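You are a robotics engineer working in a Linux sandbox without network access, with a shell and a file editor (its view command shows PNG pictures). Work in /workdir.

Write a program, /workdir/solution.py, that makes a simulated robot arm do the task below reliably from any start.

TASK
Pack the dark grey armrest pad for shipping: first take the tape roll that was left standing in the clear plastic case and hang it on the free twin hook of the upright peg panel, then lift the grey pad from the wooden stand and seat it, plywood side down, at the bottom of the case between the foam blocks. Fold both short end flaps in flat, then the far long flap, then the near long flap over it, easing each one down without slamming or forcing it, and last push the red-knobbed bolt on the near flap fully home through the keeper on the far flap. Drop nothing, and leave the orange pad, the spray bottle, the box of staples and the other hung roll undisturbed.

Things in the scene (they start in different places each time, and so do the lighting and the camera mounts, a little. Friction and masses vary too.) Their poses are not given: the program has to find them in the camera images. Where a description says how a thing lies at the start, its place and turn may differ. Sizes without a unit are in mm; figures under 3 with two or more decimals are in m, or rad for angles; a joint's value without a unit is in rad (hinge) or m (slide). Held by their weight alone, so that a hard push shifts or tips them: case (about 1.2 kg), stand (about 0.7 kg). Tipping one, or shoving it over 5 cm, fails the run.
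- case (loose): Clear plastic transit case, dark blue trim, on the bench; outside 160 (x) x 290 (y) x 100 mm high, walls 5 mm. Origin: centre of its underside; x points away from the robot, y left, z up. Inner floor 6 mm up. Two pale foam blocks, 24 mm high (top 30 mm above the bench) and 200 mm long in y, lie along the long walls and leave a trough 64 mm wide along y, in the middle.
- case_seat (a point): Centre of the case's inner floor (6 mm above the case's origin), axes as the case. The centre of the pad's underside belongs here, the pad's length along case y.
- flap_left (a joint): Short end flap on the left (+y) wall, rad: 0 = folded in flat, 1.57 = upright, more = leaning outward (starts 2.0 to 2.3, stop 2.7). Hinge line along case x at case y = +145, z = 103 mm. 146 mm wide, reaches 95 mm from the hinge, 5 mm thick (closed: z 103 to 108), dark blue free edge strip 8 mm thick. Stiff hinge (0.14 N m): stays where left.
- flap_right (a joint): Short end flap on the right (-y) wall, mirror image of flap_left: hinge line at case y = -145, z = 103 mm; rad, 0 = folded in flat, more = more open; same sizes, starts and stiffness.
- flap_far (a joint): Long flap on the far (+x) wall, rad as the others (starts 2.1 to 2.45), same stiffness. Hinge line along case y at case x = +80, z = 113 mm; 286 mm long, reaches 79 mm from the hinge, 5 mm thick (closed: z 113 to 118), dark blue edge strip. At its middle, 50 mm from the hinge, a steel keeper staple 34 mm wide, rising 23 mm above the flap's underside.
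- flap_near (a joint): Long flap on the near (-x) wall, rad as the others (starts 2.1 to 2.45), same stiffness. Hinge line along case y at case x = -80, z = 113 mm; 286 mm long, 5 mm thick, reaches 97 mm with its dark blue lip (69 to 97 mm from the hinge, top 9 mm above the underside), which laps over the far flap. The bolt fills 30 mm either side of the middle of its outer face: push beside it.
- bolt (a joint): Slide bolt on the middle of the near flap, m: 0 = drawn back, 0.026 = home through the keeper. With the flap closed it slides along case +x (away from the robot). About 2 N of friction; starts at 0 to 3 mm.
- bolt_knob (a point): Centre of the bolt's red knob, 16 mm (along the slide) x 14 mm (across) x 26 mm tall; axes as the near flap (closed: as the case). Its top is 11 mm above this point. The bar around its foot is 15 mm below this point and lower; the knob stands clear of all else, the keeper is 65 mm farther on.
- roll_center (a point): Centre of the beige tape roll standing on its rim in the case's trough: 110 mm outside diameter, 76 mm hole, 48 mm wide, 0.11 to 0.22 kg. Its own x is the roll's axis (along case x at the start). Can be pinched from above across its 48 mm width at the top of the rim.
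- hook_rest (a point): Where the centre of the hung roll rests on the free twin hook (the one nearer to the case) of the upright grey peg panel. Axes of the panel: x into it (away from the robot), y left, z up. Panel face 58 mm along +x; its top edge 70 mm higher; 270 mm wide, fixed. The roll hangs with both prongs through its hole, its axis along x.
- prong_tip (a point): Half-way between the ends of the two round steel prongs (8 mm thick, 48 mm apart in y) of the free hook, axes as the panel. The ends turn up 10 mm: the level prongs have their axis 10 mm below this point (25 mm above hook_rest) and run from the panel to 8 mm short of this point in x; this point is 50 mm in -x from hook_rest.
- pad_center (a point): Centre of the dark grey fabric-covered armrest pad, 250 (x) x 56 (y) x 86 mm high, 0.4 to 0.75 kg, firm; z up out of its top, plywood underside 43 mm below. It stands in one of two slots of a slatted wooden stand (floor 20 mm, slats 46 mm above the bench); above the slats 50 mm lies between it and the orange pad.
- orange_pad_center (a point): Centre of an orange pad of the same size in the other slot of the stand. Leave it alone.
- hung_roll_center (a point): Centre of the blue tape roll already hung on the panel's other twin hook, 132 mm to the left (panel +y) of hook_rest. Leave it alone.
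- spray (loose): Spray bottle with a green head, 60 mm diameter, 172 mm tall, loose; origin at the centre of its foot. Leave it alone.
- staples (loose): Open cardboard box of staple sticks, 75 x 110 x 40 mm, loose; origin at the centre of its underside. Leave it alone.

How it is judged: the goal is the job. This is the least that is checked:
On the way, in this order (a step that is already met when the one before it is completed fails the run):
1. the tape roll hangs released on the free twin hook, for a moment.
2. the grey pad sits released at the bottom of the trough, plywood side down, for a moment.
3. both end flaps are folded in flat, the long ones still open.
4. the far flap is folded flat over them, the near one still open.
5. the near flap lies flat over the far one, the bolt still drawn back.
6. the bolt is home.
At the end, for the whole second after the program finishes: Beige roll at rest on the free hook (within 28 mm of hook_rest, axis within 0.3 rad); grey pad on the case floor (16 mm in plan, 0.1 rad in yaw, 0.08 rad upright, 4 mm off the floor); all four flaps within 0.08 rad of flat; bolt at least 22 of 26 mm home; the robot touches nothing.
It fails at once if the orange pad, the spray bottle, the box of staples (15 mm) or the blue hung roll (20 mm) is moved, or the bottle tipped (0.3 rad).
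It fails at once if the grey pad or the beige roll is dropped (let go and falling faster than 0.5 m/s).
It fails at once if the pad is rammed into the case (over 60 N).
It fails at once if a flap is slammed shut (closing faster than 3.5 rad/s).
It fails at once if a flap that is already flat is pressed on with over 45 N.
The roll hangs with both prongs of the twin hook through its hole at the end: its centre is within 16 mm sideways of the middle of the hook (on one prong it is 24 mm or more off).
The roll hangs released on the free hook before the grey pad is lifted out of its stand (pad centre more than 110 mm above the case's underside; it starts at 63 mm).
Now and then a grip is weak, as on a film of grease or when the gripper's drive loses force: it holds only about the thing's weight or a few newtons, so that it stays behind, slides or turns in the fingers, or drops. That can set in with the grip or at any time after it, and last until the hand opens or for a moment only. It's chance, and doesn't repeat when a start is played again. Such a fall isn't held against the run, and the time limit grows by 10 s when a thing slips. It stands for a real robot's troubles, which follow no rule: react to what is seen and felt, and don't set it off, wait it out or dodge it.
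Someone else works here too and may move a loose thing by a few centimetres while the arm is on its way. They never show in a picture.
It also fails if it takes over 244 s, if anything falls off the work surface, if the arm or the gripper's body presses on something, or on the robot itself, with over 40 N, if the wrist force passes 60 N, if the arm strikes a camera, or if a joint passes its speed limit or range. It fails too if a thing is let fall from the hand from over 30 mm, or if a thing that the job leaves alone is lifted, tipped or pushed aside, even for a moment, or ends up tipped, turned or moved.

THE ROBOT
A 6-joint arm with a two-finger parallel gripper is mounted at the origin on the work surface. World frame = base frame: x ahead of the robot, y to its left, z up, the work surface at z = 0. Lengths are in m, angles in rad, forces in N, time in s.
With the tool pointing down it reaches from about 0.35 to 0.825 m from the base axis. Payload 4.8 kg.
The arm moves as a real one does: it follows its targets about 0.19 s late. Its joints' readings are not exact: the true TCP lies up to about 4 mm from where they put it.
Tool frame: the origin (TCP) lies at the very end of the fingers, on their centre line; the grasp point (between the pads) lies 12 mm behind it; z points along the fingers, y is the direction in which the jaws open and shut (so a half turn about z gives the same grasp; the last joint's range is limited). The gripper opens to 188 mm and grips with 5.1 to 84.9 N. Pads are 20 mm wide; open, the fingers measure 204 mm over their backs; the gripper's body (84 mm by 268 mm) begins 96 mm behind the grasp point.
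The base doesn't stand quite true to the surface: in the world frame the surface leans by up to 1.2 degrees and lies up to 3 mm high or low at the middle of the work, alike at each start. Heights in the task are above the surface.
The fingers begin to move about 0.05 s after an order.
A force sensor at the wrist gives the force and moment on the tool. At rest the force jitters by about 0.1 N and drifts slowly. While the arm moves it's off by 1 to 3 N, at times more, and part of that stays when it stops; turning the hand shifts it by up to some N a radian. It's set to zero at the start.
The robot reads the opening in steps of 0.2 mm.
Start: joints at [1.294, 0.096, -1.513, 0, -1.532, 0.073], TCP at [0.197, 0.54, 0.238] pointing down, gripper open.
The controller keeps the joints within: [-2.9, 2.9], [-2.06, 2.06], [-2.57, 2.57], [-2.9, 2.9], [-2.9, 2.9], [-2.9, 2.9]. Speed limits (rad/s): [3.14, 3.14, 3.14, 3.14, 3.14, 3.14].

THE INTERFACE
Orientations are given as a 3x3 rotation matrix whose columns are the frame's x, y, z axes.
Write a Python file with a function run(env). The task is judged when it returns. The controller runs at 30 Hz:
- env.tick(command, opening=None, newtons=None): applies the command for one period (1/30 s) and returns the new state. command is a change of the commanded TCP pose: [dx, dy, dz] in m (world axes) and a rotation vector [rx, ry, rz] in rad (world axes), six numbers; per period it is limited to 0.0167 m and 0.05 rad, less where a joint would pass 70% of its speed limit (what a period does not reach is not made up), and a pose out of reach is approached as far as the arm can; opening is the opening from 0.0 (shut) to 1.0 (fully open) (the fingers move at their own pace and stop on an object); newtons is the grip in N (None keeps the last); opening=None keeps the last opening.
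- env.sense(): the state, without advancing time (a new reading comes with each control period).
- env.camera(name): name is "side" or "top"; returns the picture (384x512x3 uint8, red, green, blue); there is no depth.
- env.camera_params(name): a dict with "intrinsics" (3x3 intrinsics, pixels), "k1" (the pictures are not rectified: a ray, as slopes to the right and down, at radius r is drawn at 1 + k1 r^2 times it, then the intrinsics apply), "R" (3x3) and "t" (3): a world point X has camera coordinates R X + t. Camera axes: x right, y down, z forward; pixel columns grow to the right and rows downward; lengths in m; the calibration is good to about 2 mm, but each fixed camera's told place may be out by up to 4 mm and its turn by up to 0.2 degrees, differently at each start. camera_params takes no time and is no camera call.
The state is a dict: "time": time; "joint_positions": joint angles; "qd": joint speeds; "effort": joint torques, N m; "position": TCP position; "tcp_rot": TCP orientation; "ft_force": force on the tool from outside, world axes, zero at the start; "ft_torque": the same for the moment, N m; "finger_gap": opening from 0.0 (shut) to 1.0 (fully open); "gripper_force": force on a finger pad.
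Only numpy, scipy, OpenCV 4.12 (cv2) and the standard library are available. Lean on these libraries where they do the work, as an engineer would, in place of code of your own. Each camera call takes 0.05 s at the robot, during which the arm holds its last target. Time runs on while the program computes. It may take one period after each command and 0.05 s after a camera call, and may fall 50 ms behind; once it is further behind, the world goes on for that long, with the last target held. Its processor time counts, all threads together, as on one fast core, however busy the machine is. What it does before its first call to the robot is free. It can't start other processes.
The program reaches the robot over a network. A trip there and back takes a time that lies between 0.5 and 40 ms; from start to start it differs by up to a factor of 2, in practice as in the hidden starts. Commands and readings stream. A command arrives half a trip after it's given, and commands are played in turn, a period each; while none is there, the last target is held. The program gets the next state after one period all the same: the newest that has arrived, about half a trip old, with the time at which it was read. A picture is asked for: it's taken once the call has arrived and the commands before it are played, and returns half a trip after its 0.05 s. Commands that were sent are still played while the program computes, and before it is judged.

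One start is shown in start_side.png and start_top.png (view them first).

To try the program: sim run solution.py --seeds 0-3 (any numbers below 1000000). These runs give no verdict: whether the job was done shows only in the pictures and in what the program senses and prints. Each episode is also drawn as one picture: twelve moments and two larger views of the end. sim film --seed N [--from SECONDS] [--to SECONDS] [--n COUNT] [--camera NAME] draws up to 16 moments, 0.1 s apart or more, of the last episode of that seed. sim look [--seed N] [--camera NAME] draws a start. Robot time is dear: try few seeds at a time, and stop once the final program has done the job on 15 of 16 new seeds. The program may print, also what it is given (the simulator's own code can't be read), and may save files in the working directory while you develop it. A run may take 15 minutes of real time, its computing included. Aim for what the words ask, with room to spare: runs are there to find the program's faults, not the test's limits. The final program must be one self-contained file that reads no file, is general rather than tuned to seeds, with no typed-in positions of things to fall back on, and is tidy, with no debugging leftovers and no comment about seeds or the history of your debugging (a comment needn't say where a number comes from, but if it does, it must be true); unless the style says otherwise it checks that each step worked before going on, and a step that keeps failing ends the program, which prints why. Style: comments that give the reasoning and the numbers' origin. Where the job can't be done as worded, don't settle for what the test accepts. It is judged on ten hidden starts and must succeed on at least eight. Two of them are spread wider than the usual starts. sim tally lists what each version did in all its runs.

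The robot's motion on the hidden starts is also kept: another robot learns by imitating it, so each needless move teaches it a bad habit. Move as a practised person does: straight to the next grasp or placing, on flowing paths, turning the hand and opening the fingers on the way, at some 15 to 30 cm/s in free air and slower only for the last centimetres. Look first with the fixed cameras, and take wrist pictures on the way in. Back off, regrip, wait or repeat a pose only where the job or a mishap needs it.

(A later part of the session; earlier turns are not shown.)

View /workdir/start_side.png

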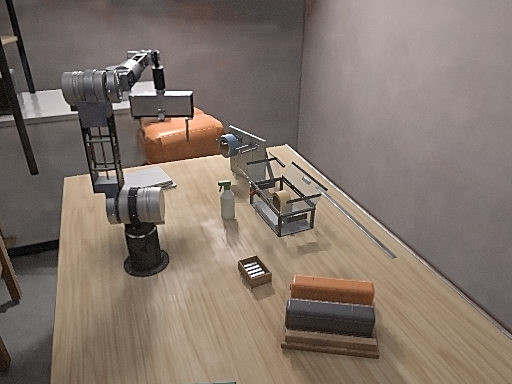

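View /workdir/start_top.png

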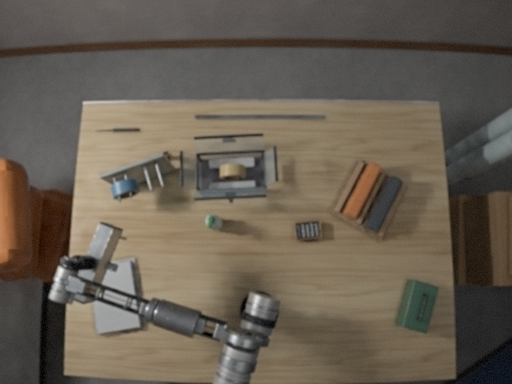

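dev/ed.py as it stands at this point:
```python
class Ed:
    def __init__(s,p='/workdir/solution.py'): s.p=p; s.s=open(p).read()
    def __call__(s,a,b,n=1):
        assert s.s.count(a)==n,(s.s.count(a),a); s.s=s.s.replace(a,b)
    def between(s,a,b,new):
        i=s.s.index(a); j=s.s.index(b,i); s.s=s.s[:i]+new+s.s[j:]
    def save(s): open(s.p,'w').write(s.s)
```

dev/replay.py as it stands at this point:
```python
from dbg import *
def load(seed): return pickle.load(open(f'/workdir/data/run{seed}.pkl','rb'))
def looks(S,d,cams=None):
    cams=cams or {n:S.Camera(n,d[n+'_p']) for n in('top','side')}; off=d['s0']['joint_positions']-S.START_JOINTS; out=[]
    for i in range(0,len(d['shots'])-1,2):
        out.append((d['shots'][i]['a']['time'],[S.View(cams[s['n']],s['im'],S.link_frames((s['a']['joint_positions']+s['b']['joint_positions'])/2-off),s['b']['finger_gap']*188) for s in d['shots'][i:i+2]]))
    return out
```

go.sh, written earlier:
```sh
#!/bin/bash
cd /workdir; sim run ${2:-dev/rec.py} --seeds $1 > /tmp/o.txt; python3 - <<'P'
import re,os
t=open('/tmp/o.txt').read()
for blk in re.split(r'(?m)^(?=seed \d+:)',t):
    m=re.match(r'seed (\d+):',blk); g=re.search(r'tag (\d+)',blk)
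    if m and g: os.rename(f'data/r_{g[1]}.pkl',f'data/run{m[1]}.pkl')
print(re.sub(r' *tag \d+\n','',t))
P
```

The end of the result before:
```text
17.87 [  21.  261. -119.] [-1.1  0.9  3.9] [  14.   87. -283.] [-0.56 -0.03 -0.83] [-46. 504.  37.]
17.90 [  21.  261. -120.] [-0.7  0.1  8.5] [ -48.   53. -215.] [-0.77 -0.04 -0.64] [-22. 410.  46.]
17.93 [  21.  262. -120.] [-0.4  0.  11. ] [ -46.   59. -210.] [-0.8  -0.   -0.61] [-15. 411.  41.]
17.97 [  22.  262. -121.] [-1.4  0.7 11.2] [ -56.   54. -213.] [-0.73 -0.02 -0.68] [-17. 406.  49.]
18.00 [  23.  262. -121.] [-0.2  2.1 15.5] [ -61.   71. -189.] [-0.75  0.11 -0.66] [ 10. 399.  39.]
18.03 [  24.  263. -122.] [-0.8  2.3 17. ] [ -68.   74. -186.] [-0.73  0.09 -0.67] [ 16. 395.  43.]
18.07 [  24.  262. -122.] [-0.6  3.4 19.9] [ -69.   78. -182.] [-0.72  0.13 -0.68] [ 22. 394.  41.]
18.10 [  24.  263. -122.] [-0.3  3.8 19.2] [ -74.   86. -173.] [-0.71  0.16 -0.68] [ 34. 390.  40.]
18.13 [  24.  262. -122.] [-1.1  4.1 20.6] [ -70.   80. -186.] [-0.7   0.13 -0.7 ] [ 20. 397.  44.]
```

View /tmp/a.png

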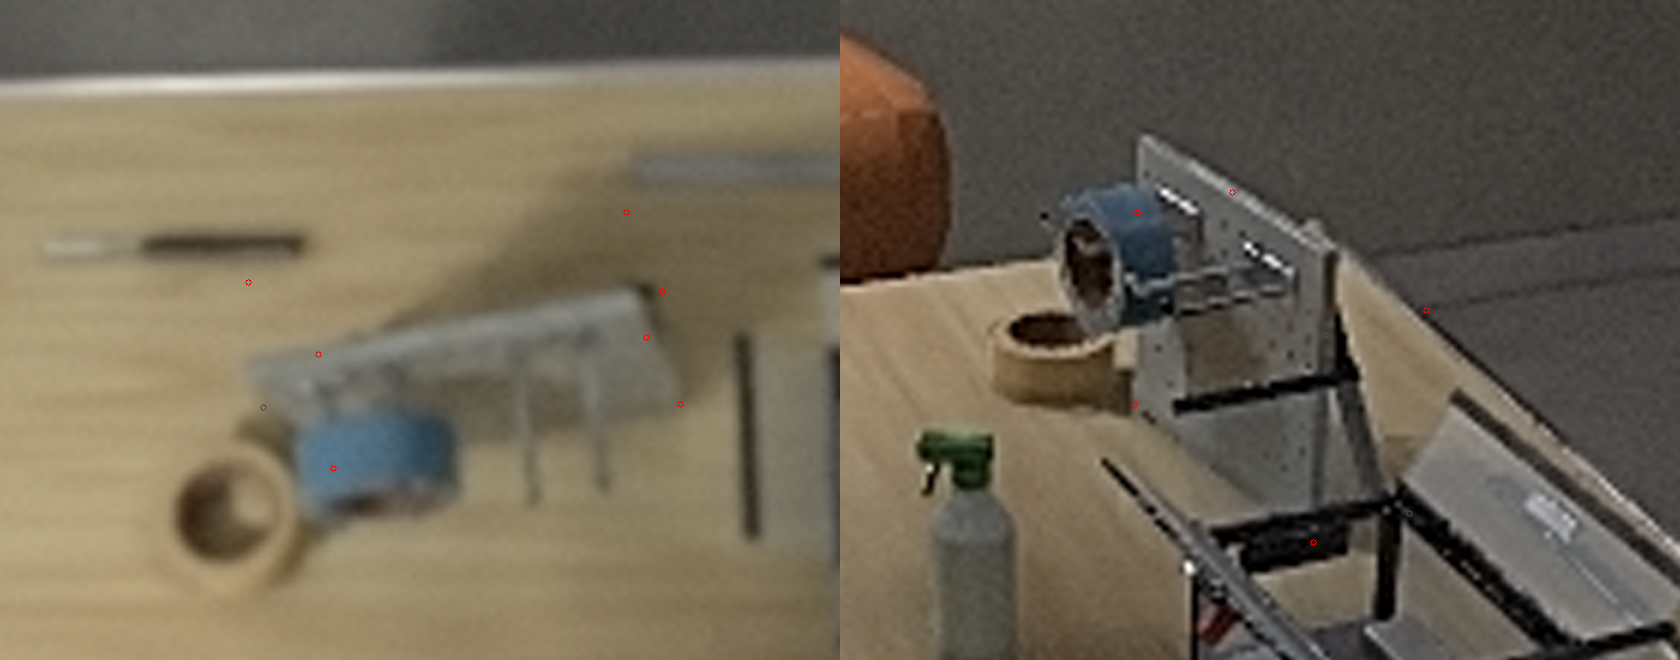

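```bash
cd /workdir/dev && python3 - <<'E'
from ed import Ed
e=Ed()
e('''def rounded_box(half, radius):''','''def arm_span(tool):
    """The vector from the shoulder to the wrist for this tool frame."""
    return tool[:3, 3] - TOOL[2, 3] * tool[:3, 2] - LINKS[0][0]


def rounded_box(half, radius):''')
e('''        command = self.command
        # The controller steers the reported pose, so the misreading is put back in.
        wanted = BENCH @ tool_frame(command) @ np.linalg.inv(BENCH @ self.links[-1]) @ self.reported
''','''        command = self.command
        # The controller loses what it cannot do, so nothing is asked that it cannot: the elbow's
        # range gives a span of 0.30 to 0.92 m, and a period's limits are kept to further down.
        wanted = tool_frame(command)
        span = arm_span(wanted)
        length = np.linalg.norm(span)
        wanted[:3, 3] += span * (np.clip(length, 0.32, 0.9) / length - 1)
        # It steers the reported pose, so the misreading is put back in.
        wanted = BENCH @ wanted @ np.linalg.inv(BENCH @ self.links[-1]) @ self.reported
''')
e("        # Stay inside a period's limits, as the controller would lose the excess.\n","")
e('''    def meet(self, direction''','''    def settle(self):
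        """Come to rest in free air, where the controller's target is just where the hand is."""
        self.run(finish=True)
        if np.linalg.norm(self.force[:2]) < 3 and self.force[2] < 3:
            self.sent = self.reported.copy()

    def meet(self, direction''')
e("""                if attempt:
                    self.arm.run(finish=True)
""","""                if attempt:
                    self.arm.settle()
""")
e("""            wrist = (T @ np.linalg.inv(TOOL))[:3, 3] - LINKS[0][0]
            if not 0.36 < np.linalg.norm(wrist) < 0.88 or np.hypot(*wrist[:2]) < 0.28:
""","""            span = arm_span(T)
            if not 0.36 < np.linalg.norm(span) < 0.86 or np.hypot(*span[:2]) < 0.28:
""")
e("Leg(at(0, -14), TOUCH)","Leg(at(0, -18), TOUCH)")
e("""        self.sent = BENCH @ self.links[-1]
""","""        self.sent = self.reported.copy()       # the controller's target, as far as is known
""") if False else None
e.save()
E
grep -n "self.sent" ../solution.py; python3 - <<'E'
from replay import *
S=module('/workdir/solution.py')
for s in (30,31,34):
    d=load(s); print(d['s0']['position'], (S.BENCH@S.link_frames(S.START_JOINTS)[-1])[:3,3], [l['position'] for l in d['log'][:12:4]])
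    # command minus reported pose at rest
    P=np.cumsum([l['c'][:3] for l in d['log']],axis=0)+(S.BENCH@S.link_frames(S.START_JOINTS)[-1])[:3,3]
    print(((P[-1]-d['log'][-1]['position'])*1e3).round(1))
    sp=[np.linalg.norm(S.arm_span(S.link_frames(l['joint_positions'])[-1])) for l in d['log']]; print(min(sp),max(sp))
E
```

```text
716:        self.sent = BENCH @ self.links[-1]
765:        shift = wanted[:3, 3] - self.sent[:3, 3]
766:        turn = Rotation.from_matrix(wanted[:3, :3] @ self.sent[:3, :3].T).as_rotvec()
768:        self.sent[:3, 3] += share * shift
769:        self.sent[:3, :3] = frame(rotvec=share * turn)[:3, :3] @ self.sent[:3, :3]
868:            self.sent = self.reported.copy()
[0.194 0.542 0.238] [0.197 0.54  0.239] [array([0.194, 0.542, 0.238]), array([0.194, 0.542, 0.238]), array([0.194, 0.542, 0.238])]
[-0.1  0.6  1. ]
0.5274060249760812 0.8356139871088271
[0.194 0.542 0.238] [0.197 0.54  0.239] [array([0.194, 0.542, 0.238]), array([0.194, 0.543, 0.238]), array([0.194, 0.542, 0.238])]
[-0.1  0.4  1. ]
0.49204595266757145 0.7889055606911028
[0.194 0.542 0.238] [0.197 0.54  0.239] [array([0.194, 0.542, 0.238]), array([0.194, 0.543, 0.238]), array([0.194, 0.542, 0.238])]
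[-0.1 -0.7  1. ]
0.5304251201676748 0.8174816130754665
```

```bash
cd /workdir/dev && python3 - <<'E'
from ed import Ed
e=Ed()
e.between("    def settle(self):","    def meet(",'''    def settle(self):
        """Come to rest. If the hand is then free yet off its target, a command was lost."""
        self.run(finish=True)
        free = np.hypot(*self.force[:2]) < 3 and self.force[2] < 3
        if free and np.linalg.norm((self.sent - self.reported)[:3, 3]) > 0.004:
            self.sent = self.reported.copy()

''')
e("        self.sent = BENCH @ self.links[-1]\n","        self.sent = BENCH @ self.links[-1]    # the controller's target, in the base frame\n")
e.save()
E
cd ..; echo '{"lo":4.3,"hi":5.2,"width":56}' > dev/drop.json; dev/go.sh 126,127 dev/drop.py;  echo '{"lo":0.7,"hi":1.3,"width":56}' > dev/drop.json; dev/go.sh 128,129,130 dev/drop.py
```

```text
seed 126: ran (28.17 s)
  peaks (forces smoothed over 0.04 s; joint_speed as a share of its limit): {'wrist_N': 21.91, 'joint_speed': 0.25}
  printed:
    INJECT after 4.44 at [ 0.609 -0.091  0.124]
    23.2 s, trying to seat the pad: it slipped out of the fingers
    23.3 s, trying to seat the pad: the hand ran into something
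    Stopped at 26.9 s: the pad has fallen askew into the case, where it cannot be gripped.
    hang(0.2 -0.4 3.6) hangs 3.30 pad_(0.3 -80.0 107.2)
    peak F 24 at 23.4, qd 0.79, |q| [1.3 0.4 1.7 0.  1.7 1.9], min q 0.75
seed 127: ran (31.32 s)
  peaks (forces smoothed over 0.04 s; joint_speed as a share of its limit): {'wrist_N': 45.44, 'joint_speed': 0.25}
  printed:
    INJECT after 4.85 at [ 0.584 -0.021  0.1  ]
    22.2 s: the pad stopped 29 mm up, trying +4 mm aside
    22.4 s, trying to seat the pad: it slipped out of the fingers
    22.4 s, trying to seat the pad: the hand ran into something
    22.5 s, trying to seat the pad: the hand ran into something
    Stopped at 30.0 s: END OF TEST.
    hang(0.6 -1.5 -0.6) hangs 3.39 seat(0.9 -0.7 29.4) pad_(0.1 -80.2 91.7) pad_(0.1 80.5 91.6)
    peak F 48 at 22.4, qd 0.78, |q| [1.3 0.4 1.7 0.2 2.  1.8], min q 0.64
seed 126 drawn, picture: /workdir/pics/film_100_126.png
seed 127 drawn, picture: /workdir/pics/film_100_127.png
2 run

seed 128: ran (32.85 s)
  peaks (forces smoothed over 0.04 s; joint_speed as a share of its limit): {'wrist_N': 11.04, 'joint_speed': 0.23}
  printed:
    INJECT after 1.19 at [ 0.591 -0.335  0.209]
    19.7 s, trying to seat the pad: it slipped out of the fingers
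    21.7 MOVED grey pad 56.9
    Stopped at 31.5 s: END OF TEST.
    hang(3.0 -4.3 1.3) hangs 3.23 seat(0.2 -0.3 -0.1)
    peak F 13 at 12.0, qd 0.72, |q| [1.3 0.6 1.6 0.  1.7 1.5], min q 0.69
seed 129: ran (31.31 s, 0.05 s of it while the program computed)
  peaks (forces smoothed over 0.04 s; joint_speed as a share of its limit): {'wrist_N': 11.26, 'joint_speed': 0.26}
  printed:
    INJECT after 0.89 at [ 0.45  -0.401  0.15 ]
    18.1 s, trying to seat the pad: it slipped out of the fingers
    20.3 MOVED grey pad 22.6
    Stopped at 29.9 s: END OF TEST.
    hang(0.6 -1.6 0.3) hangs 3.32 seat(0.3 -0.1 -0.5)
    peak F 14 at 29.6, qd 0.80, |q| [1.3 0.4 1.7 0.1 2.  1.6], min q 0.60
seed 130: ran (35.07 s)
  peaks (forces smoothed over 0.04 s; joint_speed as a share of its limit): {'wrist_N': 10.16, 'joint_speed': 0.25}
  printed:
    6.3 s: the grip is weak (25 N), taking it anew
    INJECT after 1.18 at [ 0.501 -0.434  0.213]
    21.3 s, trying to seat the pad: it slipped out of the fingers
    23.8 MOVED grey pad 52.0
    Stopped at 33.8 s: END OF TEST.
    hang(1.0 -2.6 0.2) hangs 3.23 seat(0.2 -0.3 -0.2)
    peak F 14 at 33.4, qd 0.77, |q| [1.3 0.5 1.7 0.  1.7 1.7], min q 0.80
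seed 128 drawn, picture: /workdir/pics/film_103_128.png
seed 129 drawn, picture: /workdir/pics/film_103_129.png
seed 130 drawn, picture: /workdir/pics/film_103_130.png
3 run
```

```bash
cd /workdir/dev && python3 - <<'E'
from replay import *
for s,a,b in((127,21.7,23.2),(126,22.8,23.9),(17,17.4,18.0)):
    print(s)
    for l in load(s)['log']:
        if a<l['time']<b: print('%.2f'%l['time'],(l['position']*1e3).round(1),l['ft_force'].round(0),'%.1f %.0f'%(l['finger_gap']*188,l['gripper_force']),None if l['o'] is None else round(l['o']*188),(l['c'][:3]*1e3).round(1))
E
cd ..; sim film --seed 128 --from 19 --to 32 --n 8 --camera side
```

View /workdir/pics/film_103_128.png

```text
127
21.73 [583.9 -20.7 103.9] [ 0. -1. -6.] 55.6 60 0 [-0.  -0.  -1.3]
21.76 [583.8 -20.7 102.4] [-0.  0. -6.] 55.6 60 0 [-0.  -0.  -1.3]
21.79 [583.8 -20.7 101. ] [-0. -0. -6.] 55.6 60 0 [-0.  -0.  -1.3]
21.82 [583.8 -20.7  99.6] [-0. -1. -6.] 55.6 60 0 [-0.  -0.  -1.3]
21.86 [583.8 -20.7  98.2] [-0. -0. -6.] 55.6 60 0 [-0.  -0.  -1.3]
21.89 [583.8 -20.7  96.8] [-0. -0. -6.] 55.6 60 0 [-0.  -0.  -1.3]
21.93 [583.8 -20.8  95.6] [-1. -0. -1.] 57.1 0 0 [-0.  -0.  -1.3]
21.96 [584.5 -21.1  95.3] [ 0. -0.  0.] 58.6 0 0 [-0.  -0.  -1.3]
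21.99 [585.2 -21.2  94.6] [ 1. -1.  1.] 59.3 0 0 [-0.  -0.  -1.3]
22.02 [585.4 -21.2  93.2] [1. 0. 0.] 59.7 0 0 [-0.  -0.  -1.3]
22.06 [585.1 -21.2  91.6] [ 0. -0. -0.] 59.7 0 0 [-0.  -0.  -1.3]
22.09 [584.7 -21.2  90.1] [ 0. -1. -1.] 59.9 0 0 [-0.  -0.  -1.3]
22.12 [584.4 -21.2  88.5] [ 0. -0. -0.] 59.9 0 0 [-0.  -0.  -1.3]
22.16 [584.2 -21.2  87. ] [-0. -0. -0.] 59.9 0 0 [-0.  -0.  -1.3]
22.19 [584.3 -21.2  85.7] [-0.  1.  8.] 59.9 6 0 [-0.  -0.  -1.3]
22.23 [585.2 -21.2  85.5] [-0.  1.  8.] 58.2 5 0 [0.1 0.  9. ]
22.26 [587.  -21.   85.4] [ 1.  2. 15.] 53.9 60 0 [-0.   0.   0.1]
22.29 [586.9 -21.1  86.1] [ 7.  4. 18.] 50.5 12 0 [-0.   0.   0.2]
22.32 [586.8 -21.7  87.1] [-6.  1. 35.] 41.2 17 0 [0.  0.  0.4]
22.36 [586.5 -22.1  88.4] [-15.   2.  45.] 33.3 50 0 [0.1 0.  0.6]
22.39 [585.5 -22.3  90. ] [-15.   3.  45.] 25.3 58 0 [0.1 0.  0.8]
22.43 [585.7 -22.4  91.9] [-13.   2.  40.] 18.9 56 0 [ 1.8 -1.7  2.1]
22.46 [586.6 -22.3  93.3] [-12.   1.  40.] 15.3 61 0 [ 0. -0.  0.]
22.49 [587.3 -22.3  93.9] [-9.  2. 39.] 14.0 60 0 [1.1 0.1 3.3]
22.52 [587.3 -22.3  94. ] [-11.   3.  42.] 13.5 63 0 [0.  0.  0.1]
22.56 [587.5 -22.3  94.1] [-10.   2.  40.] 13.5 62 0 [0.1 0.  0.2]
22.59 [588.  -22.2  94.5] [-6.  1. 29.] 13.1 55 0 [0.1 0.  0.4]
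22.62 [588.3 -22.2  94.6] [-5.  1. 25.] 12.9 53 0 [0.2 0.  0.6]
22.66 [588.4 -22.1  94.7] [-4. -1. 20.] 12.9 51 0 [0.3 0.  0.9]
22.69 [588.5 -22.1  95. ] [-5. -0. 19.] 12.2 54 0 [0.4 0.  1.2]
22.73 [589.3 -22.   95.6] [-2.  1. 16.] 11.2 52 0 [0.5 0.  1.4]
22.76 [590.2 -21.9  96. ] [-1. -0. 14.] 10.5 49 0 [0.5 0.  1.5]
22.79 [590.7 -21.9  96.2] [-1. -0. 11.] 10.3 48 0 [0.5 0.  1.4]
22.82 [591.1 -21.9  96.4] [-0. -0.  9.] 10.1 46 0 [0.4 0.  1.2]
22.86 [592.  -21.8  96.8] [-0. -0.  8.] 9.2 47 0 [0.3 0.  1. ]
22.89 [593.2 -21.7  97.5] [4. 0. 7.] 7.9 48 0 [0.2 0.  0.7]
22.93 [593.2 -21.7  98.1] [ 2. -1.  3.] 6.7 45 0 [0.1 0.  0.4]
22.96 [593.  -21.7  99. ] [ 1. -1.  3.] 4.5 47 0 [0.1 0.  0.2]
22.99 [592.6 -21.7  99.7] [ 1. -1.  3.] 3.0 38 0 [0.  0.  0.1]
23.02 [592.  -21.8 100.1] [ 1. -1.  3.] 1.9 29 0 [0. 0. 0.]
23.06 [591.2 -21.8 100.6] [ 0. -1. -0.] 1.3 20 0 [ 0. -0.  0.]
23.09 [590.7 -21.9 100.7] [ 1. -0. -1.] 0.9 20 0 [ 0. -0. -0.]
23.12 [590.2 -22.  100.8] [0. 0. 0.] 0.6 11 0 [ 0. -0. -0.]
23.16 [589.3 -22.  101.3] [-0. -0. -0.] 0.4 0 0 [ 0. -0. -0.]
23.19 [588.1 -22.  101.9] [ 0. -1.  0.] 0.4 0 0 [ 0. -0. -0.]
126
22.82 [609.9 -91.3 114.3] [0. 0. 1.] 59.3 0 0 [-0.  -0.  -1.3]
22.86 [609.8 -91.3 112.6] [-1. -0.  1.] 59.7 0 0 [-0.  -0.  -1.3]
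22.89 [609.6 -91.3 110.8] [ 1. -1.  0.] 59.9 0 0 [-0.  -0.  -1.3]
22.93 [609.4 -91.2 109.1] [ 0. -1.  0.] 59.9 0 0 [-0.  -0.  -1.3]
22.96 [609.3 -91.2 107.5] [ 0. -0.  0.] 59.9 0 0 [-0.  -0.  -1.3]
22.99 [609.3 -91.3 106. ] [ 1. -0.  1.] 59.9 0 0 [-0.  -0.  -1.3]
23.02 [609.1 -91.2 104.5] [ 0. -0.  0.] 59.9 0 0 [-0.  -0.  -1.3]
23.06 [609.1 -91.2 103. ] [-0. -1.  1.] 57.1 0 0 [-0.  -0.  -1.3]
23.09 [609.  -91.2 101.5] [0. 0. 0.] 51.8 0 0 [-0.  -0.  -1.3]
23.12 [608.9 -91.2 100. ] [-0.  0.  0.] 45.1 0 0 [-0.  -0.  -1.3]
23.16 [608.8 -91.2  98.6] [0. 1. 0.] 37.6 0 0 [-0.  -0.  -1.3]
23.19 [609.1 -91.2  97.6] [-1.  1.  8.] 29.9 5 0 [-0.  -0.  -1.3]
23.23 [610.1 -91.1  97.7] [ 0.  1. 10.] 21.9 4 0 [-0.  -0.  -1.3]
23.26 [613.3 -90.8  97.5] [ 1.  5. 14.] 14.0 6 0 [-0.  -0.  -1.2]
23.29 [615.7 -90.7  97.5] [ 1.  5. 19.] 8.6 50 0 [ 5.   0.2 10.8]
23.32 [616.3 -90.7  97.5] [ 1.  5. 21.] 8.2 51 0 [0.  0.  0.1]
23.36 [616.6 -90.6  97.5] [ 1.  5. 23.] 8.2 52 0 [0.1 0.  0.2]
23.39 [617.2 -90.6  97.5] [-0.  5. 21.] 8.2 50 0 [0.2 0.  0.4]
23.43 [617.8 -90.5  97.6] [ 1.  4. 17.] 8.2 49 0 [0.3 0.  0.6]
23.46 [617.9 -90.5  97.7] [ 1.  4. 14.] 8.2 48 0 [0.4 0.  0.9]
23.49 [618.  -90.5  97.7] [ 1.  4. 14.] 7.9 49 0 [0.5 0.  1.1]
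23.52 [618.3 -90.4  98. ] [ 2.  3. 10.] 7.5 47 0 [0.6 0.  1.3]
23.56 [618.3 -90.4  98.1] [1. 3. 8.] 7.5 46 0 [0.6 0.  1.4]
23.59 [618.2 -90.5  98.3] [1. 3. 7.] 6.9 46 0 [0.6 0.  1.3]
23.62 [618.3 -90.6  98.9] [1. 3. 9.] 5.6 48 0 [0.6 0.  1.2]
23.66 [618.7 -90.6 100.1] [1. 2. 6.] 3.2 32 0 [0.4 0.  0.9]
23.69 [618.8 -90.6 100.5] [1. 2. 4.] 2.4 45 0 [0.3 0.  0.7]
23.73 [618.5 -90.7 100.6] [2. 2. 6.] 1.9 37 0 [0.2 0.  0.4]
23.76 [617.9 -90.8 101.5] [1. 1. 2.] 1.1 6 0 [0.1 0.  0.2]
23.79 [617.  -90.9 102.1] [ 1. -1.  1.] 0.6 0 0 [0.  0.  0.1]
23.82 [616.  -90.8 102.7] [ 0. -0.  0.] 0.4 0 0 [ 0. -0.  0.]
23.86 [615.2 -90.7 103.5] [ 0. -0.  0.] 0.4 0 0 [ 0. -0.  0.]
23.89 [615.  -90.7 104.3] [-0.  0.  0.] 0.4 0 0 [ 0. -0. -0.]
17
17.43 [ 466.9 -487.7   69.1] [0. 1. 1.] 55.9 31 0 [0.  0.  5.2]
17.47 [ 466.9 -487.7   69.1] [1. 0. 0.] 55.9 31 0 [0.1 0.  6.1]
17.50 [ 466.9 -487.7   69.2] [ 1.  0. -3.] 55.9 31 0 [0.1 0.  6.9]
17.53 [ 466.8 -487.6   69.8] [ 1. -0. -6.] 55.9 31 0 [0.1 0.  7.5]
17.57 [ 466.6 -487.6   72.3] [ 1. -0. -6.] 55.9 31 0 [0.1 0.  7.8]
17.60 [ 466.3 -487.6   77. ] [-1. -0. -5.] 55.9 31 0 [0.1 0.  8. ]
17.63 [ 466.5 -487.6   83.3] [-0. -0. -4.] 55.9 31 0 [0.1 0.  8. ]
17.67 [ 466.8 -487.6   90.4] [ 0.  0. -3.] 55.9 31 0 [0.1 0.  8. ]
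17.70 [ 466.7 -487.7   97.8] [-0.  1. -2.] 55.6 31 0 [0.1 0.  8. ]
17.73 [ 466.5 -487.7  105.3] [ 1.  1. -1.] 50.7 0 0 [0.1 0.  8. ]
17.77 [ 466.5 -487.8  113.2] [0. 1. 1.] 34.6 0 0 [0.1 0.  8. ]
17.80 [ 466.7 -488.   121.3] [2. 0. 1.] 18.9 0 88 [ -0.6   0.2 -16. ]
17.83 [ 467.1 -488.2  129.1] [1. 1. 1.] 9.5 0 88 [ -0.6   0.2 -16. ]
17.93 [ 468.9 -489.9  139.6] [ 0. -0.  2.] 24.3 0 88 [ -0.5   0.2 -13.9]
picture: /workdir/pics/part_2_128.png
```

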